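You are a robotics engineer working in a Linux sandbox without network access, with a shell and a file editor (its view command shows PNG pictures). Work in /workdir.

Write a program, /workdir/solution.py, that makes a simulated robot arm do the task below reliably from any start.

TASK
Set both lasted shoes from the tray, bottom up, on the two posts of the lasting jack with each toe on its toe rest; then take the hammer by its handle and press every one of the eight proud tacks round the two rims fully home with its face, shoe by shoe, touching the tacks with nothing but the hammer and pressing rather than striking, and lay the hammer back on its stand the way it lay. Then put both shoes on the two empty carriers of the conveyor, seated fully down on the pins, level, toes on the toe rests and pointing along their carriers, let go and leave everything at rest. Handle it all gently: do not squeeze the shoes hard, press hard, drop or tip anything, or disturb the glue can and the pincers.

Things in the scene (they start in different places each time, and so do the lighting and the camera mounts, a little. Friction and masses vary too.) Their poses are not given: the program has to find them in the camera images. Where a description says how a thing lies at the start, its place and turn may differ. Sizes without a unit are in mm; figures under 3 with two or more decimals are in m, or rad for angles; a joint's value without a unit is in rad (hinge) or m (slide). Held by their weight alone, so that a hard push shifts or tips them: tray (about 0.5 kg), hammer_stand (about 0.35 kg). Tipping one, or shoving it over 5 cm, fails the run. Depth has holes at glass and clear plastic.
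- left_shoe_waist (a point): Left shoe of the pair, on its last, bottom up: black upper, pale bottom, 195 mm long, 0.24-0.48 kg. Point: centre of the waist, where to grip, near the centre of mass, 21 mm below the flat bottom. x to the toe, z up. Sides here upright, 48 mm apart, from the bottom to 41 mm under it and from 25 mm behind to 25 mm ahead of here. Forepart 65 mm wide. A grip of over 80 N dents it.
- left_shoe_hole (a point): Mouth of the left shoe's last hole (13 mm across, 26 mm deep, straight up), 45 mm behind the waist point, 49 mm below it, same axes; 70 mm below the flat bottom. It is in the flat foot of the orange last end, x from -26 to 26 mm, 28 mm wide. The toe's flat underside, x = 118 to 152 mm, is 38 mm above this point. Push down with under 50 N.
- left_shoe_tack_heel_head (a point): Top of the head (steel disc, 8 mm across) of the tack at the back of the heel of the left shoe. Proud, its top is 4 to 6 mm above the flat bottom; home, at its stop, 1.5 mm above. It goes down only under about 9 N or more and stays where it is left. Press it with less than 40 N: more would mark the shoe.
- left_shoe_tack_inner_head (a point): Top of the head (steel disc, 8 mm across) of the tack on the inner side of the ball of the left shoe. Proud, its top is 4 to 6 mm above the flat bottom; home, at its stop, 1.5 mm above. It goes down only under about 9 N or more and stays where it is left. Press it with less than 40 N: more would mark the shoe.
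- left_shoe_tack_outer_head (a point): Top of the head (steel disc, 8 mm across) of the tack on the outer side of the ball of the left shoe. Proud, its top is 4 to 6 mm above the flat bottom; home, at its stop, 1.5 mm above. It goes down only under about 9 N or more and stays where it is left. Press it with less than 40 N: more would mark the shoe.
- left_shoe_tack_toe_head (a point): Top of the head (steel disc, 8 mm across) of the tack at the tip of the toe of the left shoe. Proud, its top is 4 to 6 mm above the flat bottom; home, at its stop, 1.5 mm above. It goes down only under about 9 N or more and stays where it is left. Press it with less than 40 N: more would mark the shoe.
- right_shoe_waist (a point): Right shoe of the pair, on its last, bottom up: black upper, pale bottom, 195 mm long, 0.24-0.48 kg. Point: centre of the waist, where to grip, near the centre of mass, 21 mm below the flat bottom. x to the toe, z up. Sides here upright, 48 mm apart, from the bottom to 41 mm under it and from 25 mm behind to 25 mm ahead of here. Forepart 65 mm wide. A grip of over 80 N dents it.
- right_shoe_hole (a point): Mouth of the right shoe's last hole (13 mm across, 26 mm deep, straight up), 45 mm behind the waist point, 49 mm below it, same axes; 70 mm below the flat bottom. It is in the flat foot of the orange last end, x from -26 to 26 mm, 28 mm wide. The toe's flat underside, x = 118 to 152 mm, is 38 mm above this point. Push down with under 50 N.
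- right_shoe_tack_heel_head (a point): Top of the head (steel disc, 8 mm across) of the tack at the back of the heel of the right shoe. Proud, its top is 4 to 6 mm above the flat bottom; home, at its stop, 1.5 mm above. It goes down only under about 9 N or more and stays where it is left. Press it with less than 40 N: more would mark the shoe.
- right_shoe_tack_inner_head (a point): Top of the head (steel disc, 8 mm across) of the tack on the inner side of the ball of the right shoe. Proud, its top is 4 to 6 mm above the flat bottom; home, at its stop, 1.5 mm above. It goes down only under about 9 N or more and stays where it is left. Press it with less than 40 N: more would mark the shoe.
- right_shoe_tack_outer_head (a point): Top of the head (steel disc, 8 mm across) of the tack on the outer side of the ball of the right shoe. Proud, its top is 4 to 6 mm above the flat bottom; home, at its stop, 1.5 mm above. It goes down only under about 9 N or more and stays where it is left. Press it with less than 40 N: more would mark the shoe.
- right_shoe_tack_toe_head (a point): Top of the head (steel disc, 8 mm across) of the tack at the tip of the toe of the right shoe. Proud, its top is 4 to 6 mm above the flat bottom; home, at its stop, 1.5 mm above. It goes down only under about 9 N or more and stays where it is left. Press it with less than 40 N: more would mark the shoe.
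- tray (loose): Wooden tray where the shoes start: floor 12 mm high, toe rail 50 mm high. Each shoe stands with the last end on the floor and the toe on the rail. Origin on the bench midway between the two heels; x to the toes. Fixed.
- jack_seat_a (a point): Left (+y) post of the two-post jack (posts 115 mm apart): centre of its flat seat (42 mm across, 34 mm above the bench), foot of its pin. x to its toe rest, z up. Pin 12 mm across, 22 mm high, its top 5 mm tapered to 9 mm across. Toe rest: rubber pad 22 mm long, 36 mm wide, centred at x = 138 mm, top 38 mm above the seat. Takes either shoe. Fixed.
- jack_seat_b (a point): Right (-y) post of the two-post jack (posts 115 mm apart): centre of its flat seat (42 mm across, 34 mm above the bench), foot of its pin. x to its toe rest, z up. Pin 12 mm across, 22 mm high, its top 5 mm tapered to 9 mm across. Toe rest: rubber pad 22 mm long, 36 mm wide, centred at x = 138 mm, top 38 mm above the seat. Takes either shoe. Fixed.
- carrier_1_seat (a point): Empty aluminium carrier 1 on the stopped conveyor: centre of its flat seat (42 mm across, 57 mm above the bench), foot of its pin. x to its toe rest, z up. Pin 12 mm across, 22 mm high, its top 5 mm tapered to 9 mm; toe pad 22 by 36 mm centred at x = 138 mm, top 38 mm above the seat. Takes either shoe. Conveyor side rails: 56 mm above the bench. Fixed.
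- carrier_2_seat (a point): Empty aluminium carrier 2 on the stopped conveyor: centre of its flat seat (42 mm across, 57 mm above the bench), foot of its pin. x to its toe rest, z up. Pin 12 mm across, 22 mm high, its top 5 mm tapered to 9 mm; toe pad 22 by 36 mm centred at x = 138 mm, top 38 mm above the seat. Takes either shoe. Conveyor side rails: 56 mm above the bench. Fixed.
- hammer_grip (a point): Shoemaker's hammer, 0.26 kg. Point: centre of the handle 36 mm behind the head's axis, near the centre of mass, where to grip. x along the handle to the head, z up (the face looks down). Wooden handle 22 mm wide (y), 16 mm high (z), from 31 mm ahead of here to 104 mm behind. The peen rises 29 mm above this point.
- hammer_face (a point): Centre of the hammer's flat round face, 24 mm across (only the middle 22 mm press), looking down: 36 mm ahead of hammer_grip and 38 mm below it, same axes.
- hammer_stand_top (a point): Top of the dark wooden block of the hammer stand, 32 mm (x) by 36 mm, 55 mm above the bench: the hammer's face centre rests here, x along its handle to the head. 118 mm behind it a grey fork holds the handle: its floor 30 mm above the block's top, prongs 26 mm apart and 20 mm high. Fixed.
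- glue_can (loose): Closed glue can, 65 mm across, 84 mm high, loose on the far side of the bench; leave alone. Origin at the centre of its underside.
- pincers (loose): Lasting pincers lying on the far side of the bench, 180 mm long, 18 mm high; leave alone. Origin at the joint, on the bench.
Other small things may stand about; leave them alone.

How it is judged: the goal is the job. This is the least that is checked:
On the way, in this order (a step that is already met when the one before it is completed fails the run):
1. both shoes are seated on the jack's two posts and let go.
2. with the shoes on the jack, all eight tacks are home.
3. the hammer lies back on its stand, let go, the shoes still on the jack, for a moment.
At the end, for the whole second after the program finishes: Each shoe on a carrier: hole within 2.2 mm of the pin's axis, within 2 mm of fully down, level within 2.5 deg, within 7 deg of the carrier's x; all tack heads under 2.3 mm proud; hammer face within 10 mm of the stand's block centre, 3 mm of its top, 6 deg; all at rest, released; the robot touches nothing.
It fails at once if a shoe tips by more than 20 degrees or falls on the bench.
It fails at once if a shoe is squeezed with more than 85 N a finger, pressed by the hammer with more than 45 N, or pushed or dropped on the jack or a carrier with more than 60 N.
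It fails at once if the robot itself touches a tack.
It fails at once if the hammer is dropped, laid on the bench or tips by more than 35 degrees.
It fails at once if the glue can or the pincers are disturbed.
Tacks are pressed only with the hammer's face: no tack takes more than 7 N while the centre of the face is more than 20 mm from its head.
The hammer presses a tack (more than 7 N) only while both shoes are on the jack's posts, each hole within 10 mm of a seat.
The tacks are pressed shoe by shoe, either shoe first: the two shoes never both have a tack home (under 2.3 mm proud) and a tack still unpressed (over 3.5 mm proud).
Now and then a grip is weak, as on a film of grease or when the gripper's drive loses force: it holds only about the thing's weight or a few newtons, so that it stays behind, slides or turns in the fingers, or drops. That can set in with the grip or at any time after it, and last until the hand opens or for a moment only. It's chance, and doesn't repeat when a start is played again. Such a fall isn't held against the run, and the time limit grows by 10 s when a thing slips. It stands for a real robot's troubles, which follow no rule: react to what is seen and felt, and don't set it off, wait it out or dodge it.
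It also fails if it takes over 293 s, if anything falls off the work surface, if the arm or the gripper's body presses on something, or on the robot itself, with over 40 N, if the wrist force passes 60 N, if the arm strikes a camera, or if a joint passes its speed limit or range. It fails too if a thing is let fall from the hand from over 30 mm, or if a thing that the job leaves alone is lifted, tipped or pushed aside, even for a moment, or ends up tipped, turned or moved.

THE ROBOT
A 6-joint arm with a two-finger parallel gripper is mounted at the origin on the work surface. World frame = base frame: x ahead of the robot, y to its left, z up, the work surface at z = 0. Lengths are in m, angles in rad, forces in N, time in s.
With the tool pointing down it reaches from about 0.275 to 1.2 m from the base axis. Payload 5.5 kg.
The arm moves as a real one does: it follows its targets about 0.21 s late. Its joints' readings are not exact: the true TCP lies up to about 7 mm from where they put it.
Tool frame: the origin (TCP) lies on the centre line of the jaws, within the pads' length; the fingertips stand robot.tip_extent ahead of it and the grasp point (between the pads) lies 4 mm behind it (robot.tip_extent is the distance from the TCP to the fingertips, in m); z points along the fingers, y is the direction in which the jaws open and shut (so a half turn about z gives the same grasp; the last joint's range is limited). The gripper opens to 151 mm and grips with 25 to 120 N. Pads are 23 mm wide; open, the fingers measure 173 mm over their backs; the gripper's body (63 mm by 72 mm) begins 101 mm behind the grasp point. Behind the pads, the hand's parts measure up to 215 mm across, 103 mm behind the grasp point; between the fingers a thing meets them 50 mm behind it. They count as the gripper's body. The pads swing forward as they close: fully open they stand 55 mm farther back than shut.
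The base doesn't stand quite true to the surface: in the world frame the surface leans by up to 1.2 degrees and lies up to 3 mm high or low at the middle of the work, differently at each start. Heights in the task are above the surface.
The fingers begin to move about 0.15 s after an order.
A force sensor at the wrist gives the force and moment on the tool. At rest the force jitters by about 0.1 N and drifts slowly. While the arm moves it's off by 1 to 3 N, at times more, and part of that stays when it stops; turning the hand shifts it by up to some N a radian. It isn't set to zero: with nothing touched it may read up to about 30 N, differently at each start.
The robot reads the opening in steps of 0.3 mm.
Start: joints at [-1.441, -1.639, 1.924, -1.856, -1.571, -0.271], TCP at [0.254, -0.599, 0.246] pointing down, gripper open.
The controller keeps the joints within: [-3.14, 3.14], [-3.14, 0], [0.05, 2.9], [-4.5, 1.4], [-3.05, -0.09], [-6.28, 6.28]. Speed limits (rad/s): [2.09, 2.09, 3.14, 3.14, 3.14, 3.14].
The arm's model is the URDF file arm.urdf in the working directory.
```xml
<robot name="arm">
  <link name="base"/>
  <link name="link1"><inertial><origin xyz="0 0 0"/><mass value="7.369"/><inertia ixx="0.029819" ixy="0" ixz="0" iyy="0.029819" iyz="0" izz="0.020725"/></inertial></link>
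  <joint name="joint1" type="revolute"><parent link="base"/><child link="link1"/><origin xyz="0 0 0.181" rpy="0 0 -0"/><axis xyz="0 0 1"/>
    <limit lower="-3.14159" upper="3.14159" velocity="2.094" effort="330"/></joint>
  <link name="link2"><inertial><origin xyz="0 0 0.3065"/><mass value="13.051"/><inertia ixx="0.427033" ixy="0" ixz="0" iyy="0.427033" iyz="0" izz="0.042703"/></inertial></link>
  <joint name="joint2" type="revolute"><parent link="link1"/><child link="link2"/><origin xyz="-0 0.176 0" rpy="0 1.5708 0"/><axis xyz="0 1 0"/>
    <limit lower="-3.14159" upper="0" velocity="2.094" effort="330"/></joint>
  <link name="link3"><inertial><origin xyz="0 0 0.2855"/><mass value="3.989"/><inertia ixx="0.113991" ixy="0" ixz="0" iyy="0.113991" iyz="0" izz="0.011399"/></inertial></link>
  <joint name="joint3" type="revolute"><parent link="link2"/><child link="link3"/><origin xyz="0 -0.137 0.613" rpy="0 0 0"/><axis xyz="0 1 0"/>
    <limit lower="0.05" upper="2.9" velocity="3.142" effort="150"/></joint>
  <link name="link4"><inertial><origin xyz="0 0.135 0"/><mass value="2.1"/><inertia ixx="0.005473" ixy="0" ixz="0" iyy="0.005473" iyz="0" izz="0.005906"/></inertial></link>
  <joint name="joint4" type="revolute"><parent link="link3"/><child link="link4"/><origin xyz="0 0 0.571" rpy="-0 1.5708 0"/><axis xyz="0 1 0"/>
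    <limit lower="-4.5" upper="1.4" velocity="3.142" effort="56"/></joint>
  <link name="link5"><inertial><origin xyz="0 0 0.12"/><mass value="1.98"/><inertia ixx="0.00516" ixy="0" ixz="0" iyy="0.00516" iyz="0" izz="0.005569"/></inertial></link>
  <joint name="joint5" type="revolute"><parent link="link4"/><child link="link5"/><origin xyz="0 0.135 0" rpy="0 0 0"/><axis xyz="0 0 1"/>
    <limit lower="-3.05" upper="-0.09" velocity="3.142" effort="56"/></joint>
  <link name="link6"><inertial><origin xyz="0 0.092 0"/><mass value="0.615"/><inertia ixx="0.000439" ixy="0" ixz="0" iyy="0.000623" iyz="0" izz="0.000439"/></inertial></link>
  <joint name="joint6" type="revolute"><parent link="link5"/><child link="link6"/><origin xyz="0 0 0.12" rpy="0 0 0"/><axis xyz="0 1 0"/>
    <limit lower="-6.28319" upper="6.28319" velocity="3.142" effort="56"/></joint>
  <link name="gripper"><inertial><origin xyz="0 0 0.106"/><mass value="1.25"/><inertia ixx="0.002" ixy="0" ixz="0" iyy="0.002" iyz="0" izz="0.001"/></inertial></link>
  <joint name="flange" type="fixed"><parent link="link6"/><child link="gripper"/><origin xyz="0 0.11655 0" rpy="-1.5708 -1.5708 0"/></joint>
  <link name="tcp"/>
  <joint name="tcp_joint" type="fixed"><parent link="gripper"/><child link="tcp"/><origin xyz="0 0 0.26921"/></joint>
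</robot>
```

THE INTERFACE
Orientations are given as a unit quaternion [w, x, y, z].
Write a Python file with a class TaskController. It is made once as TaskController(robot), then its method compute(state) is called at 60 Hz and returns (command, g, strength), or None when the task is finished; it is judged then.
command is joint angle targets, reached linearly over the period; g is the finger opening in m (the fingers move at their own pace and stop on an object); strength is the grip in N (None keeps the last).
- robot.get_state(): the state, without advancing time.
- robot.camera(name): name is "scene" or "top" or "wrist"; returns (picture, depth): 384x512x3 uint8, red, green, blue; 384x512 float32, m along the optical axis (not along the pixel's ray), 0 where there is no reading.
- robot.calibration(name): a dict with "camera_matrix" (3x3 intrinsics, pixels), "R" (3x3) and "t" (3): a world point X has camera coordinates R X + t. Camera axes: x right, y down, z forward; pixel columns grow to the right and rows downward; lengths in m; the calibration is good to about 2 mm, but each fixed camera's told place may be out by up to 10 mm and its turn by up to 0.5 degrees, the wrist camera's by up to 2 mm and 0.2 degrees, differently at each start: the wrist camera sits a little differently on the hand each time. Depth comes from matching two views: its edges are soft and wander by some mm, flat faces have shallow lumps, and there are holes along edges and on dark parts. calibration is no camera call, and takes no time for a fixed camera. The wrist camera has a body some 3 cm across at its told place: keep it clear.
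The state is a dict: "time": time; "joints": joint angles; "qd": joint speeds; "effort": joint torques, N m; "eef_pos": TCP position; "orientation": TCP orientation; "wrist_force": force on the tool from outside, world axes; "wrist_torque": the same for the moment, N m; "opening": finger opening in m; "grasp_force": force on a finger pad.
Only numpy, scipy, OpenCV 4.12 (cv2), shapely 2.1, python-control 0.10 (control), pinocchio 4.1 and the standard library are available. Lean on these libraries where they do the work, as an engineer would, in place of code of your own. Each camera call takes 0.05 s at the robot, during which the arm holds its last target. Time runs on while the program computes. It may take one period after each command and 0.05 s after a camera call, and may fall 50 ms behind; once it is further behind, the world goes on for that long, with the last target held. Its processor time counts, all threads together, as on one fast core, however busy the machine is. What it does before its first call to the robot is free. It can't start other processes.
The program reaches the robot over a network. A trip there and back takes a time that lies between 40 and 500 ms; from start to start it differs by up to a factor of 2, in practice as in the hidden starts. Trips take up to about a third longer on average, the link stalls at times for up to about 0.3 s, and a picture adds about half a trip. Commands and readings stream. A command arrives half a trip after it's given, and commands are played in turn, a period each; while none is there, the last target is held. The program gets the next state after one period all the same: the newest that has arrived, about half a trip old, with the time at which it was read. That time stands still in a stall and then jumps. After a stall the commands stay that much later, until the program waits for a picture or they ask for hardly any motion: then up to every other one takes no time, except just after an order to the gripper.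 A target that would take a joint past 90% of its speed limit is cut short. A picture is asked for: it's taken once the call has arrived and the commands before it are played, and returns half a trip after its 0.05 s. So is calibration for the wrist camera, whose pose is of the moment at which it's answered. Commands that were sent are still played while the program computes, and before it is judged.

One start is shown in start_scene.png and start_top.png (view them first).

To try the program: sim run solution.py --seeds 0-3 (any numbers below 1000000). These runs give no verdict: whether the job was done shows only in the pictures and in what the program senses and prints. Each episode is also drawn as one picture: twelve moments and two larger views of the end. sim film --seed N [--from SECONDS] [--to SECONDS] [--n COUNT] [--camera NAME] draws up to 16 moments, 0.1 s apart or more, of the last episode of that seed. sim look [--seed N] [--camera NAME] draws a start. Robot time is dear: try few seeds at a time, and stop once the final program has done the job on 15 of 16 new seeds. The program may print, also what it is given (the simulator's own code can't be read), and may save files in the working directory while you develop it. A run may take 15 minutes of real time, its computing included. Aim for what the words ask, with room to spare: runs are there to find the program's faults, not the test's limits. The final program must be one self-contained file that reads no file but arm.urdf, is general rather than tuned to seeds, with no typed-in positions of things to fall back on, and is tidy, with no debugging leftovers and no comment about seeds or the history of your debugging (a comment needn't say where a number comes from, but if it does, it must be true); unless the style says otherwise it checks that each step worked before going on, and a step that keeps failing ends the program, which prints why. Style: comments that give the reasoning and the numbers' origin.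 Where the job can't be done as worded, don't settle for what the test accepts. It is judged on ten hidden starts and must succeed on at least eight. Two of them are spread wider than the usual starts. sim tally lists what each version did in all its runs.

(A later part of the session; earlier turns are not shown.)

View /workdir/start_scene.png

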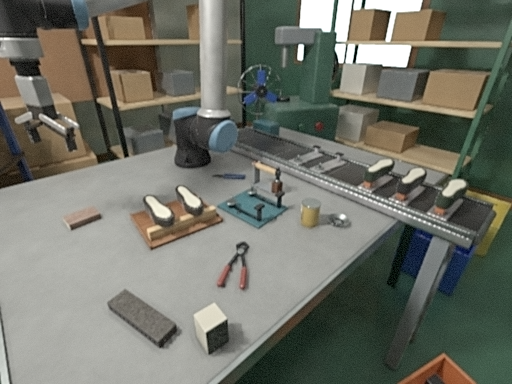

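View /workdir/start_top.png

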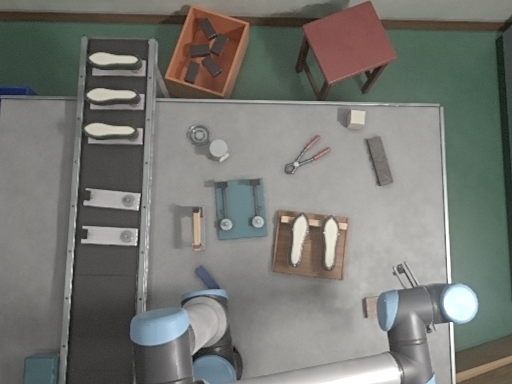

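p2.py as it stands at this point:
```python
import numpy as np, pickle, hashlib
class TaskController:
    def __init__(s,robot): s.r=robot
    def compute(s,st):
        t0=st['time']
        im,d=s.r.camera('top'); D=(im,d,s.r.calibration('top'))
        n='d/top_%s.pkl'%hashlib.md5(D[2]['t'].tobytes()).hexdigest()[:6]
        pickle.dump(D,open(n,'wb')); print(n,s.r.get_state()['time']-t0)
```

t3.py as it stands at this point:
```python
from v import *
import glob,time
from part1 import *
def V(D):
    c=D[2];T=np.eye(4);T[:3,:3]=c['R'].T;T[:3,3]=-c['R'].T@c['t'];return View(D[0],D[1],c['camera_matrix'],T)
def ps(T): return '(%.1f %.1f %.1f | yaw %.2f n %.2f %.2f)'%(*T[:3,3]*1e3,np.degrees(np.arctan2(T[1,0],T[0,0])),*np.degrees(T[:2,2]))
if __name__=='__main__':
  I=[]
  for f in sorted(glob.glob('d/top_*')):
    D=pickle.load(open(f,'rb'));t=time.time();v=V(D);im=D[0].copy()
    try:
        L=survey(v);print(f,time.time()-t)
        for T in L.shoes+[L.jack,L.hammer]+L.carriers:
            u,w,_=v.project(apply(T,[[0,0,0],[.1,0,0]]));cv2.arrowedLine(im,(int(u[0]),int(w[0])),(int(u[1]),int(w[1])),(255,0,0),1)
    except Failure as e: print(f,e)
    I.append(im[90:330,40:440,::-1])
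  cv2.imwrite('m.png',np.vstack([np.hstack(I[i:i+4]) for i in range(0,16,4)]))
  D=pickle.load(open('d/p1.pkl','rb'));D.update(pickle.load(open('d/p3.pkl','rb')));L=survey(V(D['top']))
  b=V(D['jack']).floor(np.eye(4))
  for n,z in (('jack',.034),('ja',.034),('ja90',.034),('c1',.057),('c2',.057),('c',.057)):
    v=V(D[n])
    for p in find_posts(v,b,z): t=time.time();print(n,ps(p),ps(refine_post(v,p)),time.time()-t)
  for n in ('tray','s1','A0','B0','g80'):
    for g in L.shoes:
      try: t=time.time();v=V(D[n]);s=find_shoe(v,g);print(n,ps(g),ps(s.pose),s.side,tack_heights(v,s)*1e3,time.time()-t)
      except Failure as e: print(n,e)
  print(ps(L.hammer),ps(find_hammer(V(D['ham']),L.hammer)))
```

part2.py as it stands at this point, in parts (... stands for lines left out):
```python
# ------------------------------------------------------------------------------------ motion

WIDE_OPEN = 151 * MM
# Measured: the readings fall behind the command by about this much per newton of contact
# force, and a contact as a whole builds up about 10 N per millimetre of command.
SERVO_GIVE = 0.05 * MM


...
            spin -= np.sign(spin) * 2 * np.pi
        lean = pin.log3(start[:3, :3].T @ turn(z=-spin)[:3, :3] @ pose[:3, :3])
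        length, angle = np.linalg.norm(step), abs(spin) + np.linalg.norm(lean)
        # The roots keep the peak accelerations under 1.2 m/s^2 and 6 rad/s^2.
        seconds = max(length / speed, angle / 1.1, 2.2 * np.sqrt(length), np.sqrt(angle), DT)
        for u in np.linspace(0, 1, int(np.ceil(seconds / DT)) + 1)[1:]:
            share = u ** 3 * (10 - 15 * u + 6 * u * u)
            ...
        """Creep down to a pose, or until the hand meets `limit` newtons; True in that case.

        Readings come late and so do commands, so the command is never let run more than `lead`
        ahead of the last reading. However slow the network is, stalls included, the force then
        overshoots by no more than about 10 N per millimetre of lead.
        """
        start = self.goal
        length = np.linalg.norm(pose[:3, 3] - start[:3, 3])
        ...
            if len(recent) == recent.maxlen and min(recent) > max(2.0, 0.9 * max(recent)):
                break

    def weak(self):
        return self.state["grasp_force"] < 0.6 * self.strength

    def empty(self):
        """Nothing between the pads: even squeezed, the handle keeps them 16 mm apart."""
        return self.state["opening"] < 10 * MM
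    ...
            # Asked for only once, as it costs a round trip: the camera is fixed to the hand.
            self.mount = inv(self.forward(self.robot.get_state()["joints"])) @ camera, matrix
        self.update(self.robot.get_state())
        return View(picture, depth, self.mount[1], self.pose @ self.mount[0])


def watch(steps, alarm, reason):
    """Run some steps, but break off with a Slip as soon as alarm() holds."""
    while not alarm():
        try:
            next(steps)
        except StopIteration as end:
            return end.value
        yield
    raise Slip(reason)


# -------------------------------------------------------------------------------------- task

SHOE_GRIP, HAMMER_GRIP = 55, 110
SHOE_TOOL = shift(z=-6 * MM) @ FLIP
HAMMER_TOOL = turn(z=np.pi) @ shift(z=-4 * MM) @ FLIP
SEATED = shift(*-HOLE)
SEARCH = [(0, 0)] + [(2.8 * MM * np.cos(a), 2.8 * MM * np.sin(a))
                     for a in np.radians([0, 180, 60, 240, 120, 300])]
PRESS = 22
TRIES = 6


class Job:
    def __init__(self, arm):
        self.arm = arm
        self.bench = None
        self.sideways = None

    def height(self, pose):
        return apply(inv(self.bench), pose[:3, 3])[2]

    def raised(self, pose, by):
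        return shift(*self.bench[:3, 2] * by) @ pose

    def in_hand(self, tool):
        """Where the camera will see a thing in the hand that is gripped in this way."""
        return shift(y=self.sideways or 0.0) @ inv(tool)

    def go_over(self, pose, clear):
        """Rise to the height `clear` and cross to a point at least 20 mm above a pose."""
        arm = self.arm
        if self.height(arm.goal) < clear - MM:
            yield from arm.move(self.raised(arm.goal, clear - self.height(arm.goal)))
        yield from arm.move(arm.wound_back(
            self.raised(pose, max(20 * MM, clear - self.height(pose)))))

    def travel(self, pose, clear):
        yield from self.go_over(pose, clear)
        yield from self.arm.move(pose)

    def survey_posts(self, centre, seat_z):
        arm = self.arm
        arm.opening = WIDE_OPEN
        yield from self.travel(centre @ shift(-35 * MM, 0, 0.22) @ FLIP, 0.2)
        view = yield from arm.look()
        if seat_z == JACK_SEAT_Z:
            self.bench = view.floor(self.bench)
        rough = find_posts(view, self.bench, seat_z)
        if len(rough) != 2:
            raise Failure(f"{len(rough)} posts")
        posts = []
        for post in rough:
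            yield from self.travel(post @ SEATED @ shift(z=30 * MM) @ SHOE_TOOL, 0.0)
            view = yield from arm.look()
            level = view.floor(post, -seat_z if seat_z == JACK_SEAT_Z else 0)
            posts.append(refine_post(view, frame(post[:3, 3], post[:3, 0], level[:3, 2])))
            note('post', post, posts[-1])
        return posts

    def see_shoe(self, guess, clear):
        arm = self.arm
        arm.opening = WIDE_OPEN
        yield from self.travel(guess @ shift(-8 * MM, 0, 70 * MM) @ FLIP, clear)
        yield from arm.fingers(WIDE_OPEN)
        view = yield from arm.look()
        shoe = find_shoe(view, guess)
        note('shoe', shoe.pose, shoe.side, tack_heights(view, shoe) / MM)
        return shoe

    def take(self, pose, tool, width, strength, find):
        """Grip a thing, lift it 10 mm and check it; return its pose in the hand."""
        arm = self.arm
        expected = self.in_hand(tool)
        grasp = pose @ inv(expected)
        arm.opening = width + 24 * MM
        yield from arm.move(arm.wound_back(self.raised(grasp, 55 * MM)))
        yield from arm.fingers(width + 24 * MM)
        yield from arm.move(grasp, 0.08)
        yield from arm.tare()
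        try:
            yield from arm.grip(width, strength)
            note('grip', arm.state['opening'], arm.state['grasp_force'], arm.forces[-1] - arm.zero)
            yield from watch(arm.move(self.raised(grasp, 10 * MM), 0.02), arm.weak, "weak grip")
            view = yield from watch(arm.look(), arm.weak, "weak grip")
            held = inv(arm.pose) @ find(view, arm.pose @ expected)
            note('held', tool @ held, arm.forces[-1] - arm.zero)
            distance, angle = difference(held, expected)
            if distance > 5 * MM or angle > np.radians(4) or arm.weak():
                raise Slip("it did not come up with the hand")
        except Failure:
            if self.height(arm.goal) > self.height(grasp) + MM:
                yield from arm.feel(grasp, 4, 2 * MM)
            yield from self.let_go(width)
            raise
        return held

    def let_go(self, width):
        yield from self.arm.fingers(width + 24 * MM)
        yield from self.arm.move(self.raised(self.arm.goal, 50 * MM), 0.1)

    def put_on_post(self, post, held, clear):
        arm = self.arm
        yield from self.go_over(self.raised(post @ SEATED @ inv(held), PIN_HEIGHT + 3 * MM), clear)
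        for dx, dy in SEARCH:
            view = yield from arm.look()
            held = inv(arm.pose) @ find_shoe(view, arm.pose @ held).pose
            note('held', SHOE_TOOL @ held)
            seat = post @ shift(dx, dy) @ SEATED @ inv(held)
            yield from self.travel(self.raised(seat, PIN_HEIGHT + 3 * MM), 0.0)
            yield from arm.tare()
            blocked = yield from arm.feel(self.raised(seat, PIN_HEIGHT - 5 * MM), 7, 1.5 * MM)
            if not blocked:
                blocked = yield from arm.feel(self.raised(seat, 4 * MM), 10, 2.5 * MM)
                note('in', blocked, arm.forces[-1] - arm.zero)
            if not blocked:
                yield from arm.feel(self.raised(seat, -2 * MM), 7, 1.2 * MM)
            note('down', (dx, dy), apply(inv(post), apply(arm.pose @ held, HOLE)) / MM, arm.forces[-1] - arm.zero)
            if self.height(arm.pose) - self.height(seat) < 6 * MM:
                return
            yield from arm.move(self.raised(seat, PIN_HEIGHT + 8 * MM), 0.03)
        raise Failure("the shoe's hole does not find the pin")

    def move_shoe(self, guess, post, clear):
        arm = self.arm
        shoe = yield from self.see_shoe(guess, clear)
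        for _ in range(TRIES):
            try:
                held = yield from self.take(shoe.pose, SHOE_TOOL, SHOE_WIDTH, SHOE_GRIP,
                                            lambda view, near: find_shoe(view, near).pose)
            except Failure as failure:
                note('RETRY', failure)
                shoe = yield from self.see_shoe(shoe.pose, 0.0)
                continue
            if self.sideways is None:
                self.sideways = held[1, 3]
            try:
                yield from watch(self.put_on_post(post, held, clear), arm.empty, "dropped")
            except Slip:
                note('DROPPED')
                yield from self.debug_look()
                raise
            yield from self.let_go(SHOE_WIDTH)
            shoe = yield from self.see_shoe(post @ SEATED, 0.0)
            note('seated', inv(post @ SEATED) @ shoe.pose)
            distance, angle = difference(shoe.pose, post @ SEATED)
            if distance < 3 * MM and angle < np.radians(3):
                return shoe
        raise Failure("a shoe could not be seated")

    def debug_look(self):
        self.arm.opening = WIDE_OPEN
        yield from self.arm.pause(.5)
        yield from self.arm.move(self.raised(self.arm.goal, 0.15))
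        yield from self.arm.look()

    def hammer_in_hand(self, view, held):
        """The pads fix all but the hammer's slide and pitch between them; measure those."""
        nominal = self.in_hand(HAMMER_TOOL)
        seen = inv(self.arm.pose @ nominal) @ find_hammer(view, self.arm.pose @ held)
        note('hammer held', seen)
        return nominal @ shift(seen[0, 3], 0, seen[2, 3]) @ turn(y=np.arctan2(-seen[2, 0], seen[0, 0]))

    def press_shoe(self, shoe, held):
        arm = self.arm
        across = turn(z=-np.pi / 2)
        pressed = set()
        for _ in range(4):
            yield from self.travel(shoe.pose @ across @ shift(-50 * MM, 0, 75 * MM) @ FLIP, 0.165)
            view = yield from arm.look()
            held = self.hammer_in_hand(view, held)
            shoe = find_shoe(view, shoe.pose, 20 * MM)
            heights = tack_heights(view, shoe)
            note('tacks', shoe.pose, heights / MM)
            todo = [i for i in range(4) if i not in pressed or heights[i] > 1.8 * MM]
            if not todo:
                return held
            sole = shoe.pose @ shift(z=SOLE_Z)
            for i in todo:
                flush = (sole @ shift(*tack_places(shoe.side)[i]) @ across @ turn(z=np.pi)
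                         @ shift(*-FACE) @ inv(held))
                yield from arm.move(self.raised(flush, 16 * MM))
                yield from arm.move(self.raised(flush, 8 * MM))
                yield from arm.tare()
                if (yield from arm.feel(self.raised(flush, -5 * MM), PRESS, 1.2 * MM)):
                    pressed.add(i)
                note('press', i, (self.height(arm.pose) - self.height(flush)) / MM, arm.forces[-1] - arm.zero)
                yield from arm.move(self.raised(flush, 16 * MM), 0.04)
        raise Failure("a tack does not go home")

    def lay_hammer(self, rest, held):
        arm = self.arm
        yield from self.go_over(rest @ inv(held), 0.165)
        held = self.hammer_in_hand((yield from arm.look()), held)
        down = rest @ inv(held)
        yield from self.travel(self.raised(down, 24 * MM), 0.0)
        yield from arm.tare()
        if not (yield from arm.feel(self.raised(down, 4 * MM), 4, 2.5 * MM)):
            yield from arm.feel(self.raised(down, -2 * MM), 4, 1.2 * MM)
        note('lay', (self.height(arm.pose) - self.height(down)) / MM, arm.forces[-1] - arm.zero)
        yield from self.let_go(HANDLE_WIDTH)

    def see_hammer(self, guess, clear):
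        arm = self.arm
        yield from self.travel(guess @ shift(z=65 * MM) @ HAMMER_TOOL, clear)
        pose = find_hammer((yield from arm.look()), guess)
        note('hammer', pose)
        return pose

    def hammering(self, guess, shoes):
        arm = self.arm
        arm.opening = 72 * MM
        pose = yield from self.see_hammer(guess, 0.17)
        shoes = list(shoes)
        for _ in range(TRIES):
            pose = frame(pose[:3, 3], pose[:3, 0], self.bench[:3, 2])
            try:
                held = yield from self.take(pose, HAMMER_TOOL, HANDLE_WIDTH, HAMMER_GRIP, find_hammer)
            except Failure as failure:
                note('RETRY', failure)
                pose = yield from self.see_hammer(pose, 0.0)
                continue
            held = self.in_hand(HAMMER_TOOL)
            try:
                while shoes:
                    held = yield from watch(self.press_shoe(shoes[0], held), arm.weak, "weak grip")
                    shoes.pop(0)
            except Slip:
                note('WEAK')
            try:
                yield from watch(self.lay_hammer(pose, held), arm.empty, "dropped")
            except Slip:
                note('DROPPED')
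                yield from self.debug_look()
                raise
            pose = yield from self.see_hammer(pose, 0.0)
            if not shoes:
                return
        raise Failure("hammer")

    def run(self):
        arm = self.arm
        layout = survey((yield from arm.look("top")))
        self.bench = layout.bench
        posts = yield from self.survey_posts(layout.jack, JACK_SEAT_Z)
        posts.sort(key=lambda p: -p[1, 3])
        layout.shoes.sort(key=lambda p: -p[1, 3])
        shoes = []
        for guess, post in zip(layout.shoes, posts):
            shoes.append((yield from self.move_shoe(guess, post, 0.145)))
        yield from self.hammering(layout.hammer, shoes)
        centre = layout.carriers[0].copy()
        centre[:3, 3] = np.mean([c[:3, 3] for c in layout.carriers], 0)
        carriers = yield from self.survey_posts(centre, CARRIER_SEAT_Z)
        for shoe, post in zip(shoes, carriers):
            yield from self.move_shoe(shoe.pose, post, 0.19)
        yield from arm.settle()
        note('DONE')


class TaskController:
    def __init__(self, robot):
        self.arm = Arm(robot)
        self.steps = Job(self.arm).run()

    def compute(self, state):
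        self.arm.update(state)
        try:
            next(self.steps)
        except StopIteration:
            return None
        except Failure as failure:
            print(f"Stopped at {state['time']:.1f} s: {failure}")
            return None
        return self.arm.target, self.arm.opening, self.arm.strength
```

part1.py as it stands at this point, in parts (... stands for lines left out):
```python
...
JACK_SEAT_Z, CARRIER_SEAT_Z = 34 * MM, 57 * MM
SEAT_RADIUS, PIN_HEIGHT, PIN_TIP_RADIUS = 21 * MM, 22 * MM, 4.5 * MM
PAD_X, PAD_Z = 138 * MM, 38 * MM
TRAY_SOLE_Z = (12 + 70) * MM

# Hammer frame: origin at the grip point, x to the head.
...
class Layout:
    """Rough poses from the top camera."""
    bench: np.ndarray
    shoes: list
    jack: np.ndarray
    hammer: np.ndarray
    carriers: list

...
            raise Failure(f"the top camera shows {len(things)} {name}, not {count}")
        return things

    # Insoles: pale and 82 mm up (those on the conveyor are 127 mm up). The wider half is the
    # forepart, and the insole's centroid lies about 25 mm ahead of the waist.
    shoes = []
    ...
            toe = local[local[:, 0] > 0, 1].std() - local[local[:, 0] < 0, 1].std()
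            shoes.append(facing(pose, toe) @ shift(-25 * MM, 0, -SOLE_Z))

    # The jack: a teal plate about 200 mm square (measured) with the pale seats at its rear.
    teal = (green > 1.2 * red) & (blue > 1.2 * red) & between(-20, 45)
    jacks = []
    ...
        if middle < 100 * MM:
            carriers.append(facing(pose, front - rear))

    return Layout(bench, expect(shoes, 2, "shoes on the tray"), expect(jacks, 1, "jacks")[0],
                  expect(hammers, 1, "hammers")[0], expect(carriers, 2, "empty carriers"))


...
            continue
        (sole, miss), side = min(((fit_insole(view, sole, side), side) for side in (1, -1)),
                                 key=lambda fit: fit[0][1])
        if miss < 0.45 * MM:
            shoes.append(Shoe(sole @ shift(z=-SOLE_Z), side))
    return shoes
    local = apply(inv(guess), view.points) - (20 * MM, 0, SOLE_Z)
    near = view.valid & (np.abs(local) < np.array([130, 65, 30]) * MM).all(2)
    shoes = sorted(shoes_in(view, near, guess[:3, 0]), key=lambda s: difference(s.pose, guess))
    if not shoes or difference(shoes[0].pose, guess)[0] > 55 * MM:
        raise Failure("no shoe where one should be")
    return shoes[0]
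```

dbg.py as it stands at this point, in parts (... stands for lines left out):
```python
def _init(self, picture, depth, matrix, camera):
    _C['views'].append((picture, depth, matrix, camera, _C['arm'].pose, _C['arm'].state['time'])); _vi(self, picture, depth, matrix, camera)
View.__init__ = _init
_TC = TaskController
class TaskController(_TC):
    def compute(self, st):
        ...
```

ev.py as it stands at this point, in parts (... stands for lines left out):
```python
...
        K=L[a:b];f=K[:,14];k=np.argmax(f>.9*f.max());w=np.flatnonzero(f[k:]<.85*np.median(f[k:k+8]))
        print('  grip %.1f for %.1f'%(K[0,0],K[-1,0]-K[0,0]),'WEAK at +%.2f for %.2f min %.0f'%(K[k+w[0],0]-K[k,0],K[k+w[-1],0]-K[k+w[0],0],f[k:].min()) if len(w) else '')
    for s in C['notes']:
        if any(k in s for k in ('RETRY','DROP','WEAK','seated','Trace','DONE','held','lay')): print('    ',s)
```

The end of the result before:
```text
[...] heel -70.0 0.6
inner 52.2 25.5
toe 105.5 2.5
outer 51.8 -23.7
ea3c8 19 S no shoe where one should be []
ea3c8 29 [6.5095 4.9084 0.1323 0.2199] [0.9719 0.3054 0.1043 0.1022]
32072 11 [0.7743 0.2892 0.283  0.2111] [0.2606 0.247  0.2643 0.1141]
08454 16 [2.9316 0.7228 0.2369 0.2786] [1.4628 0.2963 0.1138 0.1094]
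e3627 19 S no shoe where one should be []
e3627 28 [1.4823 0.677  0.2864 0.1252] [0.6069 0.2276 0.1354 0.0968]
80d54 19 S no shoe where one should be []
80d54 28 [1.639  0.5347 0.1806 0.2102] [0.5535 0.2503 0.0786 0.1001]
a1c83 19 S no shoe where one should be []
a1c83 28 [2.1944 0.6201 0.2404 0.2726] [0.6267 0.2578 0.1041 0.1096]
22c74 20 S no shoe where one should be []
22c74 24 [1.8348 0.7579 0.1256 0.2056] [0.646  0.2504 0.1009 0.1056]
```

```bash
cd /workdir; sed -i 's/if miss < 0.45 \* MM:/if miss < 0.5 * MM:  # true fits measure 0.1 to 0.3 mm/' part1.py
python - <<'E'
s=open('part2.py').read()
s=s[:s.index("# -------------------------------------------------------------------------------------- task")]
s=s.replace('''# Measured: the readings fall behind the command by about this much per newton of contact
# force, and a contact as a whole builds up about 10 N per millimetre of command.
''','''# Measured: the readings fall behind the command by about this much per newton of contact force.
''')
s=s.replace('''ahead of the last reading. However slow the network is, stalls included, the force then
        overshoots by no more than about 10 N per millimetre of lead.
''','''ahead of the last reading. That bounds the overshoot however slow the network is, stalls
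        included. Measured per millimetre of lead: up to 10 N on a tack or a pin's tip, and up to
        25 N on a seat, where the pin keeps the arm from giving way sideways.
''')
s=s.replace("angle / 1.1,","angle / 1.0,").replace('''        # The roots keep the peak accelerations under 1.2 m/s^2 and 6 rad/s^2.''','''        # Turns average 1 rad/s at most; the roots keep accelerations to 1.2 m/s^2 and 6 rad/s^2.''').replace("angle / 1.0,","angle,")
s=s.replace('''    def weak(self):
        return self.state["grasp_force"] < 0.6 * self.strength
''','''    def weak(self):
        """The drive has lost force: a sound grip reads 100 to 110 % of its strength (measured)."""
        return self.state["grasp_force"] < 0.8 * self.strength
''')
s=s.replace('''        return View(picture, depth, self.mount[1], self.pose @ self.mount[0])
''','''        return View(picture, depth, self.mount[1], self.pose @ self.mount[0])

    def see(self, read, name="wrist"):
        """Return read(picture), with up to two more pictures if the noise in one defeats it."""
        for _ in range(2):
            try:
                return read((yield from self.look(name)))
            except Failure:
                yield
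        return read((yield from self.look(name)))
''')
s+='''# -------------------------------------------------------------------------------------- task

@dataclass(frozen=True)
class Grip:
    """How a thing is held."""
    tool: np.ndarray  # the tool's pose in the thing's frame
    width: float
    strength: float
    sink: float  # how far the pads' swing carries it out of the hand as they squeeze (measured)


# The pads' centre is about 7 mm behind the TCP at this opening, which puts it at the waist
# point, with the camera over the forepart. 55 N leaves room under the 80 N that dents a shoe.
SHOE = Grip(shift(z=-6 * MM) @ FLIP, SHOE_WIDTH, 55, 0.9 * MM)
# The camera looks along the handle, whose flat top shows any slip. The grip is hard because a
# press acts 36 mm from the pads and tries to turn the hammer between them.
HAMMER = Grip(turn(z=np.pi) @ shift(z=-4 * MM) @ FLIP, HANDLE_WIDTH, 110, 1.5 * MM)
FINGER_ROOM = 20 * MM  # added to a thing's width; little, as the next shoe may be close by

SEATED = shift(*-HOLE)  # a seated shoe's pose in its post's frame
# Where to try the hole: twice at the measured place, then on a ring round it. The pin's taper
# catches the hole from 2 mm away, so a 2.8 mm ring covers errors up to 4 mm.
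SEARCH = [(0, 0), (0, 0)] + [(2.8 * MM * np.cos(a), 2.8 * MM * np.sin(a))
                             for a in np.radians([0, 180, 60, 240, 120, 300])]

# A tack slides at 9 N, so one that bears 20 N is at its stop; 40 N would mark the shoe.
PRESS_FORCE = 20
# Measured tack heights in the depth picture: 0 to 0.9 mm when home, 2.4 mm or more when proud.
TACK_HOME = 1.5 * MM

# TCP heights over the bench for crossing it. A held shoe's foot is 44 mm under the TCP and the
# hammer's face 36 mm. Round the jack the highest things are its shoes' tacks (110 mm); on the
# way to the conveyor, the peen (122 mm) and the shoes on carriers (127 mm).
CLEAR_JACK, CLEAR_CONVEYOR = 165 * MM, 190 * MM

TRIES = 6  # grips on one thing before giving up; about one in five was weak in trials


class Job:
    """The task, step by step. Methods that take time are generators, like the arm's."""

    def __init__(self, arm):
        self.arm = arm
        self.bench = None
        self.sideways = None  # how far off centre the camera sees what the pads have centred

    def run(self):
        arm = self.arm
        layout = yield from arm.see(survey, "top")
        self.bench = layout.bench

        # Nearer shoe to the farther post, so that neither is carried over the other.
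        posts = yield from self.measure_posts([layout.jack], JACK_SEAT_Z)
        layout.shoes.sort(key=lambda shoe: difference(shoe, layout.jack))
        posts.sort(key=lambda post: difference(post, layout.shoes[1]), reverse=True)
        shoes = []
        for guess, post in zip(layout.shoes, posts):
            shoes.append((yield from self.move_shoe(guess, post, CLEAR_JACK)))

        yield from self.press_tacks(layout.hammer, shoes)

        carriers = yield from self.measure_posts(layout.carriers, CARRIER_SEAT_Z)
        for shoe, carrier in zip(shoes, carriers):
            yield from self.move_shoe(shoe.pose, carrier, CLEAR_CONVEYOR)

    # ---- getting about

    def height(self, pose):
        return apply(inv(self.bench), pose[:3, 3])[2]

    def raised(self, pose, by):
        return shift(*self.bench[:3, 2] * by) @ pose

    def level(self, pose):
        return frame(pose[:3, 3], pose[:3, 0], self.bench[:3, 2])

    def go_over(self, pose, clear):
        """Rise to the height `clear` and cross to a point at least 20 mm above a pose."""
        arm = self.arm
        if self.height(arm.goal) < clear - MM:
            yield from arm.move(self.raised(arm.goal, clear - self.height(arm.goal)))
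        above = self.raised(pose, max(20 * MM, clear - self.height(pose)))
        yield from arm.move(arm.wound_back(above))

    def travel(self, pose, clear=0.0):
        yield from self.go_over(pose, clear)
        yield from self.arm.move(pose)

    def overlook(self, place):
        """Go, open-handed, to where the camera takes in about 250 mm round a place."""
        self.arm.opening = WIDE_OPEN
        yield from self.travel(self.level(place) @ shift(-35 * MM, 0, 220 * MM) @ FLIP,
                               CLEAR_CONVEYOR)
        yield from self.arm.fingers(WIDE_OPEN)

    # ---- gripping

    def in_hand(self, grip):
        """Where the camera should see a thing that is held well, in the tool frame."""
        return shift(0, self.sideways or 0.0, grip.sink) @ inv(grip.tool)

    def take(self, pose, grip, find):
        """Grip a thing and lift it 10 mm; return its pose in the hand.

        A weak grip shows as lost pad force, or in the picture as the thing lagging or turning.
        The thing is then still on or just over its support: it is set down and let go.
        """
        arm = self.arm
        grasp = pose @ grip.tool @ shift(y=-(self.sideways or 0.0))
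        arm.opening = grip.width + FINGER_ROOM
        yield from arm.move(arm.wound_back(grasp @ shift(z=-55 * MM)))
        yield from arm.fingers(grip.width + FINGER_ROOM)
        yield from arm.move(grasp, 0.08)
        yield from arm.tare()
        yield from arm.grip(grip.width, grip.strength)
        note('grip', arm.state['opening'], arm.state['grasp_force'], arm.forces[-1] - arm.zero)
        try:
            expected = self.in_hand(grip)
            yield from watch(arm.move(self.raised(grasp, 10 * MM), 0.02), arm.weak, "weak grip")
            seen = yield from watch(arm.see(lambda view: find(view, arm.pose @ expected)),
                                    arm.weak, "weak grip")
            held = inv(arm.pose) @ seen
            off = inv(expected) @ held
            note('held', off, arm.forces[-1] - arm.zero)
            # Sound grips measure within 0.5 mm and 0.7 degrees.
            if abs(off[2, 3]) > 1.5 * MM or tilt(off, UP) > np.radians(1.5):
                raise Slip("it moved between the pads when lifted")
            return held
        except Failure:
            if self.height(arm.goal) > self.height(grasp) + MM:
                yield from arm.feel(grasp, 3, 1.2 * MM)
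            yield from self.let_go(grip)
            raise

    def let_go(self, grip):
        yield from self.arm.fingers(grip.width + FINGER_ROOM)
        yield from self.arm.move(self.arm.goal @ shift(z=-50 * MM), 0.1)

    def find_fallen(self, name, find):
        """Look for what has just left the hand; find(view, region) gives the likely poses."""
        arm = self.arm
        place = self.level(arm.pose @ FLIP)
        place = self.raised(place, 50 * MM - self.height(place))
        # Open before rising: the fingers must not drag at something that hangs half out of them.
        yield from arm.fingers(SHOE_WIDTH + FINGER_ROOM)
        yield from self.overlook(place)

        def read(view):
            local = apply(inv(place), view.points)
            region = view.valid & (np.linalg.norm(local[..., :2], axis=2) < 0.2) & (
                np.abs(local[..., 2] - 35 * MM) < 70 * MM)
            poses = [pose for pose in find(view, region)
                     if tilt(pose, self.bench[:3, 2]) < np.radians(40)]
            if not poses:
                raise Failure(f"the {name} fell and does not lie so that it can be taken again")
            return min(poses, key=lambda pose: difference(pose, place))

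        return (yield from arm.see(read))

    # ---- shoes

    def measure_posts(self, guesses, seat_z):
        """Find two posts in one picture, then measure each from where its shoe will be held."""
        arm = self.arm

        def read_both(view):
            if seat_z == JACK_SEAT_Z:  # the first wrist picture: a far better bench plane
                self.bench = view.floor(self.bench)
            found = find_posts(view, self.bench, seat_z)
            if len(found) != 2:
                raise Failure(f"the wrist camera shows {len(found)} empty posts, not 2")
            return found

        def read_one(view, post):
            # Upright is square to the bench or the belt, whichever fills the picture.
            floor = view.floor(post, -seat_z if seat_z == JACK_SEAT_Z else 0.0)
            return refine_post(view, frame(post[:3, 3], post[:3, 0], floor[:3, 2]))

        centre = guesses[0].copy()
        centre[:3, 3] = np.mean(guesses, axis=0)[:3, 3]
        yield from self.overlook(centre)
        posts = []
        for rough in (yield from arm.see(read_both)):
            yield from self.travel(self.raised(rough @ SEATED @ SHOE.tool, 30 * MM))
            posts.append((yield from arm.see(lambda view: read_one(view, rough))))
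            note('post', rough, posts[-1])
        return posts

    def see_shoe(self, guess, clear=0.0):
        """Look at a shoe from 50 mm over its sole, where all of it shows between the fingers."""
        arm = self.arm
        arm.opening = WIDE_OPEN
        yield from self.travel(self.level(guess) @ shift(0, 0, 72 * MM) @ FLIP, clear)
        yield from arm.fingers(WIDE_OPEN)
        shoe = yield from arm.see(lambda view: find_shoe(view, guess))
        note('shoe', shoe.pose, shoe.side)
        return shoe

    @staticmethod
    def is_seated(pose, post):
        """On the pin (it cannot be down anywhere else this near), down, level and in line."""
        off = inv(post) @ pose
        hole = apply(off, HOLE)
        return (np.hypot(*hole[:2]) < 6 * MM and abs(hole[2]) < 1.5 * MM
                and tilt(off, UP) < np.radians(1.8) and abs(off[1, 0]) < np.radians(4))

    def put_on_post(self, post, held, clear):
        """Carry the held shoe to a post and lower its hole over the pin.

        A grip that weakens on the way is no reason to stop, as the post is the nearest safe
        place. The shoe is measured in the hand before each descent, which makes up for any slip.
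        """
        arm = self.arm

        def measure():
            shoe = yield from arm.see(lambda view: find_shoe(view, arm.pose @ held))
            note('held', inv(self.in_hand(SHOE)) @ inv(arm.pose) @ shoe.pose)
            return inv(arm.pose) @ shoe.pose

        yield from self.go_over(self.raised(post @ SEATED @ inv(held), PIN_HEIGHT + 3 * MM), clear)
        for dx, dy in SEARCH:
            held = yield from measure()
            seat = post @ shift(dx, dy) @ SEATED @ inv(held)
            yield from self.travel(self.raised(seat, PIN_HEIGHT + 3 * MM))
            yield from arm.tare()
            # Sliding down the pin takes up to 3 N (measured); 7 N means it stands on the tip.
            if not (yield from arm.feel(self.raised(seat, 1.5 * MM), 7, 1.4 * MM)):
                note('in', arm.forces[-1] - arm.zero)
                yield from arm.feel(self.raised(seat, -1.5 * MM), 5, 0.6 * MM)
            note('down', (dx, dy), apply(inv(post), apply(arm.pose @ held, HOLE)) / MM, arm.forces[-1] - arm.zero)
            held = yield from measure()
            if apply(inv(post), apply(arm.pose @ held, HOLE))[2] < 4 * MM:
                return
            hole_z = apply(inv(post), apply(arm.goal @ held, HOLE))[2]
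            yield from arm.move(self.raised(arm.goal, PIN_HEIGHT + 10 * MM - hole_z), 0.03)
        raise Failure("the shoe's hole does not find the pin")

    def move_shoe(self, guess, post, clear):
        """Take the shoe near `guess`, seat it on a post and let go; return it as seen there."""
        arm = self.arm
        shoe = yield from self.see_shoe(guess, clear)
        for _ in range(TRIES):
            try:
                held = yield from self.take(shoe.pose, SHOE, lambda *a: find_shoe(*a).pose)
            except Failure as failure:
                report(arm, f"shoe not taken: {failure}")
                shoe = yield from self.see_shoe(shoe.pose)
                continue
            if self.sideways is None:
                self.sideways = held[1, 3]
            try:
                yield from watch(self.put_on_post(post, held, clear), arm.empty, "it fell")
                yield from self.let_go(SHOE)
                guess = post @ SEATED
            except Slip as slip:
                report(arm, f"shoe lost: {slip}")
                guess = yield from self.find_fallen("shoe", lambda view, region: [
                    other.pose for other in shoes_in(view, region)
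                    if all(difference(other.pose, pose)[0] > 15 * MM for pose in self.others)])
            shoe = yield from self.see_shoe(guess)
            note('seated', inv(post @ SEATED) @ shoe.pose)
            if self.is_seated(shoe.pose, post):
                return shoe
            report(arm, "shoe not seated")
        raise Failure(f"a shoe is not on its post after {TRIES} grips")

    # ---- hammer

    def see_hammer(self, guess, clear=0.0):
        arm = self.arm
        arm.opening = 72 * MM  # wide enough not to hide the handle from a guess 30 mm out
        yield from self.travel(self.level(guess) @ shift(z=70 * MM) @ HAMMER.tool, clear)
        pose = yield from arm.see(lambda view: find_hammer(view, guess))
        note('hammer', pose)
        return pose

    def hammer_in_hand(self, view, held):
        """The pads fix all but the hammer's slide and pitch between them; measure those."""
        nominal = self.in_hand(HAMMER)
        off = inv(self.arm.pose @ nominal) @ find_hammer(view, self.arm.pose @ held)
        note('hammer held', off)
        return nominal @ shift(off[0, 3], 0, off[2, 3]) @ turn(y=np.arctan2(-off[2, 0], off[0, 0]))

    def press_tack(self, flush):
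        """Press one tack; `flush` is the tool pose with the face on the sole at its place."""
        arm = self.arm
        # Heads stand up to 6 mm proud. Crossing at 16 mm allows for the arm cutting corners.
        yield from arm.move(self.raised(flush, 16 * MM))
        yield from arm.move(self.raised(flush, 8 * MM))
        yield from arm.tare()
        # By 0.5 mm a sound grip feels the tack or its stop. If not, the hammer is giving way
        # between the pads, and going on would only turn it further. The last 5 mm are for the
        # shoe rocking on its pin and the arm bending (measured: up to 2.5 mm at 22 N).
        home = yield from arm.feel(self.raised(flush, 0.5 * MM), PRESS_FORCE, 1.2 * MM)
        if not home and arm.push > 5:
            home = yield from arm.feel(self.raised(flush, -5 * MM), PRESS_FORCE, 1.2 * MM)
        note('press', home, (self.height(arm.pose) - self.height(flush)) / MM, arm.forces[-1] - arm.zero)
        yield from arm.move(self.raised(flush, 16 * MM), 0.04)
        if not home:
            raise Slip("it gives way under the press")

    def press_shoe(self, shoe, pressed, side):
        """Press a shoe's tacks until each has been felt at its stop and is seen to be home.

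        The hammer lies across the shoe, handle to its `side`, so that one picture shows the
        hammer in the hand and all four tacks. `pressed` collects the tacks felt home.
        """
        arm = self.arm
        across = turn(z=side * np.pi / 2)
        held = self.in_hand(HAMMER)

        def read(view):
            seen = find_shoe(view, shoe.pose)
            return self.hammer_in_hand(view, held), seen, tack_heights(view, seen)

        for rounds_left in (2, 1, 0):
            # 50 mm back, so that the fingers are clear of the shoe in the picture.
            yield from self.travel(shoe.pose @ across @ shift(-50 * MM, 0, 80 * MM) @ FLIP,
                                   CLEAR_JACK)
            held, seen, heights = yield from arm.see(read)
            note('tacks', seen.pose, heights / MM)
            distance, angle = difference(held, self.in_hand(HAMMER))
            if distance > 5 * MM or angle > np.radians(2.5):
                raise Slip("it has moved between the pads")
            todo = [i for i, height in enumerate(heights) if i not in pressed or height > TACK_HOME]
            if not todo:
                return
            if not rounds_left:
                raise Failure("a tack stays proud after being pressed")
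            for i in todo:
                tack = seen.pose @ shift(*tack_places(seen.side)[i] + UP * SOLE_Z)
                hammer = tack @ across @ turn(z=np.pi) @ shift(*-FACE)
                yield from self.press_tack(hammer @ inv(held))
                pressed.add(i)

    def lay_hammer(self, rest):
        """Lower the hammer onto its stand, however it has come to sit in the hand."""
        arm = self.arm
        held = self.in_hand(HAMMER)
        yield from self.go_over(rest @ inv(held), CLEAR_JACK + 10 * MM)
        held = yield from arm.see(lambda view: self.hammer_in_hand(view, held))
        down = rest @ inv(held)
        yield from self.travel(self.raised(down, 24 * MM))  # just over the fork's prongs
        yield from arm.tare()
        if not (yield from arm.feel(self.raised(down, 2 * MM), 4, 2 * MM)):
            yield from arm.feel(self.raised(down, -2 * MM), 3, 0.8 * MM)
        note('lay', (self.height(arm.pose) - self.height(down)) / MM, arm.forces[-1] - arm.zero)

    def press_tacks(self, guess, shoes):
        """Take the hammer, press all tacks shoe by shoe and lay it back as it lay.

        If the grip fails meanwhile the hammer goes back on its stand and is gripped afresh.
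        """
        arm = self.arm
        pose = yield from self.see_hammer(guess, CLEAR_JACK + 10 * MM)
        rest = pose = self.level(pose)
        # The handle points away from the stand and the conveyor beyond it.
        side = -np.sign(apply(inv(shoes[0].pose), rest[:3, 3])[1])
        work = [(shoe, set()) for shoe in shoes]
        for _ in range(TRIES):
            try:
                yield from self.take(pose, HAMMER, find_hammer)
            except Failure as failure:
                report(arm, f"hammer not taken: {failure}")
                pose = yield from self.see_hammer(pose)
                continue
            try:
                while work:
                    yield from watch(self.press_shoe(*work[0], side), arm.weak, "weak grip")
                    work.pop(0)
            except Slip as slip:
                report(arm, f"hammer not held: {slip}")
            try:
                yield from watch(self.lay_hammer(rest), arm.empty, "it fell")
                yield from self.let_go(HAMMER)
                guess = rest
            except Slip as slip:
                report(arm, f"hammer lost: {slip}")
                guess = yield from self.find_fallen("hammer", lambda view, region: [
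                    hammer_in(view, region, -arm.pose[:3, 0])])
            pose = yield from self.see_hammer(guess)
            off = inv(rest) @ pose
            face = apply(off, FACE) - FACE
            note('rested', off)
            # Half of what the job allows: 10 mm, 3 mm and 6 degrees.
            if (not work and np.hypot(*face[:2]) < 5 * MM and abs(face[2]) < 1.5 * MM
                    and difference(rest, pose)[1] < np.radians(3)):
                return
        raise Failure(f"the work with the hammer is not done after {TRIES} grips")


def report(arm, text):
    print(f"{arm.state['time']:.1f} s: {text}")


class TaskController:
    def __init__(self, robot):
        self.arm = Arm(robot)
        self.steps = Job(self.arm).run()

    def compute(self, state):
        self.arm.update(state)
        try:
            next(self.steps)
        except StopIteration:
            report(self.arm, "done")
            return None
        except Failure as failure:
            report(self.arm, f"stopped: {failure}")
            return None
        return self.arm.target, self.arm.opening, self.arm.strength
'''
# shoes that are not the one in hand
s=s.replace('''                guess = yield from self.find_fallen("shoe", lambda view, region: [
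                    other.pose for other in shoes_in(view, region)
                    if all(difference(other.pose, pose)[0] > 15 * MM for pose in self.others)])
''','''                guess = yield from self.find_fallen("shoe", lambda view, region: [
                    found.pose for found in shoes_in(view, region)
                    if all(difference(found.pose, other)[0] > 45 * MM for other in others)])
''')
s=s.replace('''    def move_shoe(self, guess, post, clear):
        """Take the shoe near `guess`, seat it on a post and let go; return it as seen there."""
''','''    def move_shoe(self, guess, post, clear, others):
        """Take the shoe near `guess`, seat it on a post and let go; return it as seen there.

        `others` are the poses of the remaining shoes, not to be mistaken for it should it fall.
        """
''')
s=s.replace('''        shoes = []
        for guess, post in zip(layout.shoes, posts):
            shoes.append((yield from self.move_shoe(guess, post, CLEAR_JACK)))

        yield from self.press_tacks(layout.hammer, shoes)

        carriers = yield from self.measure_posts(layout.carriers, CARRIER_SEAT_Z)
        for shoe, carrier in zip(shoes, carriers):
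            yield from self.move_shoe(shoe.pose, carrier, CLEAR_CONVEYOR)
''','''        shoes = list(layout.shoes)
        for i, post in enumerate(posts):
            shoes[i] = yield from self.move_shoe(shoes[i], post, CLEAR_JACK, [shoes[1 - i]])

        yield from self.press_tacks(layout.hammer, shoes)

        carriers = yield from self.measure_posts(layout.carriers, CARRIER_SEAT_Z)
        for i, carrier in enumerate(carriers):
            shoes[i] = yield from self.move_shoe(shoes[i], carrier, CLEAR_CONVEYOR,
                                                 [shoes[1 - i], *layout.finished])
''')
s=s.replace('''seat it on a post and let go; return it as seen there.''','''seat it on a post and let go; return its pose there.''')
s=s.replace('''        note('shoe', shoe.pose, shoe.side)
        return shoe
''','''        note('shoe', shoe.pose, shoe.side)
        return shoe.pose
''')
a=s.index("    def move_shoe"); b=s.index("    # ---- hammer")
s=s[:a]+s[a:b].replace("shoe.pose","shoe")+s[b:]
a=s.index("    def press_shoe"); b=s.index("def report")
s=s[:a]+s[a:b].replace("shoe.pose","shoe").replace("shoes[0].pose","shoes[0]")+s[b:]
open('part2.py','w').write(s)

s=open('part1.py').read()
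s=s.replace('''    shoes: list
    jack''','''    shoes: list
    finished: list  # the shoes that are on the conveyor already
    jack''')
a=s.index("    # Insoles: pale and 82"); b=s.index("    # The jack: a teal")
s=s[:a]+'''    def shoes(z):
        """Pale insoles at a height. The wider half is the forepart, and an insole's centroid
        lies about 27 mm ahead of the waist."""
        found = []
        for region in blobs(between(z / MM - 22, z / MM + 22), 300):
            pale = region & (view.grey > 0.7 * np.percentile(view.grey[region], 85))
            for pose, local, _ in shapes(morph(pale, cv2.MORPH_OPEN, 5), z, (130, 205), (28, 65)):
                toe = local[local[:, 0] > 0, 1].std() - local[local[:, 0] < 0, 1].std()
                found.append(facing(pose, toe) @ shift(-27 * MM, 0, -SOLE_Z))
        return found

'''+s[b:]
s=s.replace('''    return Layout(bench, expect(shoes, 2, "shoes on the tray"), expect(jacks, 1, "jacks")[0],
''','''    return Layout(bench, expect(shoes(TRAY_SOLE_Z), 2, "shoes on the tray"),
                  shoes(CARRIER_SOLE_Z), expect(jacks, 1, "jacks")[0],
''').replace("TRAY_SOLE_Z = (12 + 70) * MM","TRAY_SOLE_Z, CARRIER_SOLE_Z = (12 + 70) * MM, (57 + 70) * MM")
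open('part1.py','w').write(s)
E
sed -i "s/_TC = TaskController/_rp = report\ndef report(arm, text): _rp(arm, text); note('REPORT', text)\n_TC = TaskController/" dbg.py
sed -i "s/('RETRY','DROP','WEAK','seated','Trace','DONE','held','lay')/('REPORT','Trace','seated','rested')/" ev.py
sim run p2.py --seeds 100-131 | grep -c top_
cat > t4.py <<'E'
from t3 import *
import part1
R=[]
for f in sorted(glob.glob('d/top_*')):
    D=pickle.load(open(f,'rb'));v=V(D)
    try: L=survey(v)
    except Failure as e: print(f,e);continue
    y=lambda T:np.degrees(np.arctan2(T[1,0],T[0,0]))
    R.append([len(L.finished),*map(y,L.shoes),y(L.jack),y(L.hammer),*map(y,L.carriers),*L.jack[:2,3]*1e3,*L.hammer[:2,3]*1e3,(L.hammer-L.jack)[1,3]*1e3,difference(*L.carriers)[0]*1e3,difference(*L.shoes)[0]*1e3,L.bench[2,3]*1e3])
print(len(R));print(np.min(R,0).round());print(np.max(R,0).round())
E
python t4.py
```

```text
32
d/top_0744cd.pkl the top camera shows 5 empty carriers, not 2
d/top_0fab4f.pkl the top camera shows 3 empty carriers, not 2
d/top_138dac.pkl the top camera shows 3 empty carriers, not 2
d/top_9ea9fb.pkl the top camera shows 3 empty carriers, not 2
44
[   3.  -35.  -39.   -6.   -7.   84.   87.  473. -158.  412.   35.   16.   98.  100.  -15.]
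[  3.  26.  30.   7.   5.  92.  95. 698.  79. 669. 206. 302. 221. 126.  17.]
```

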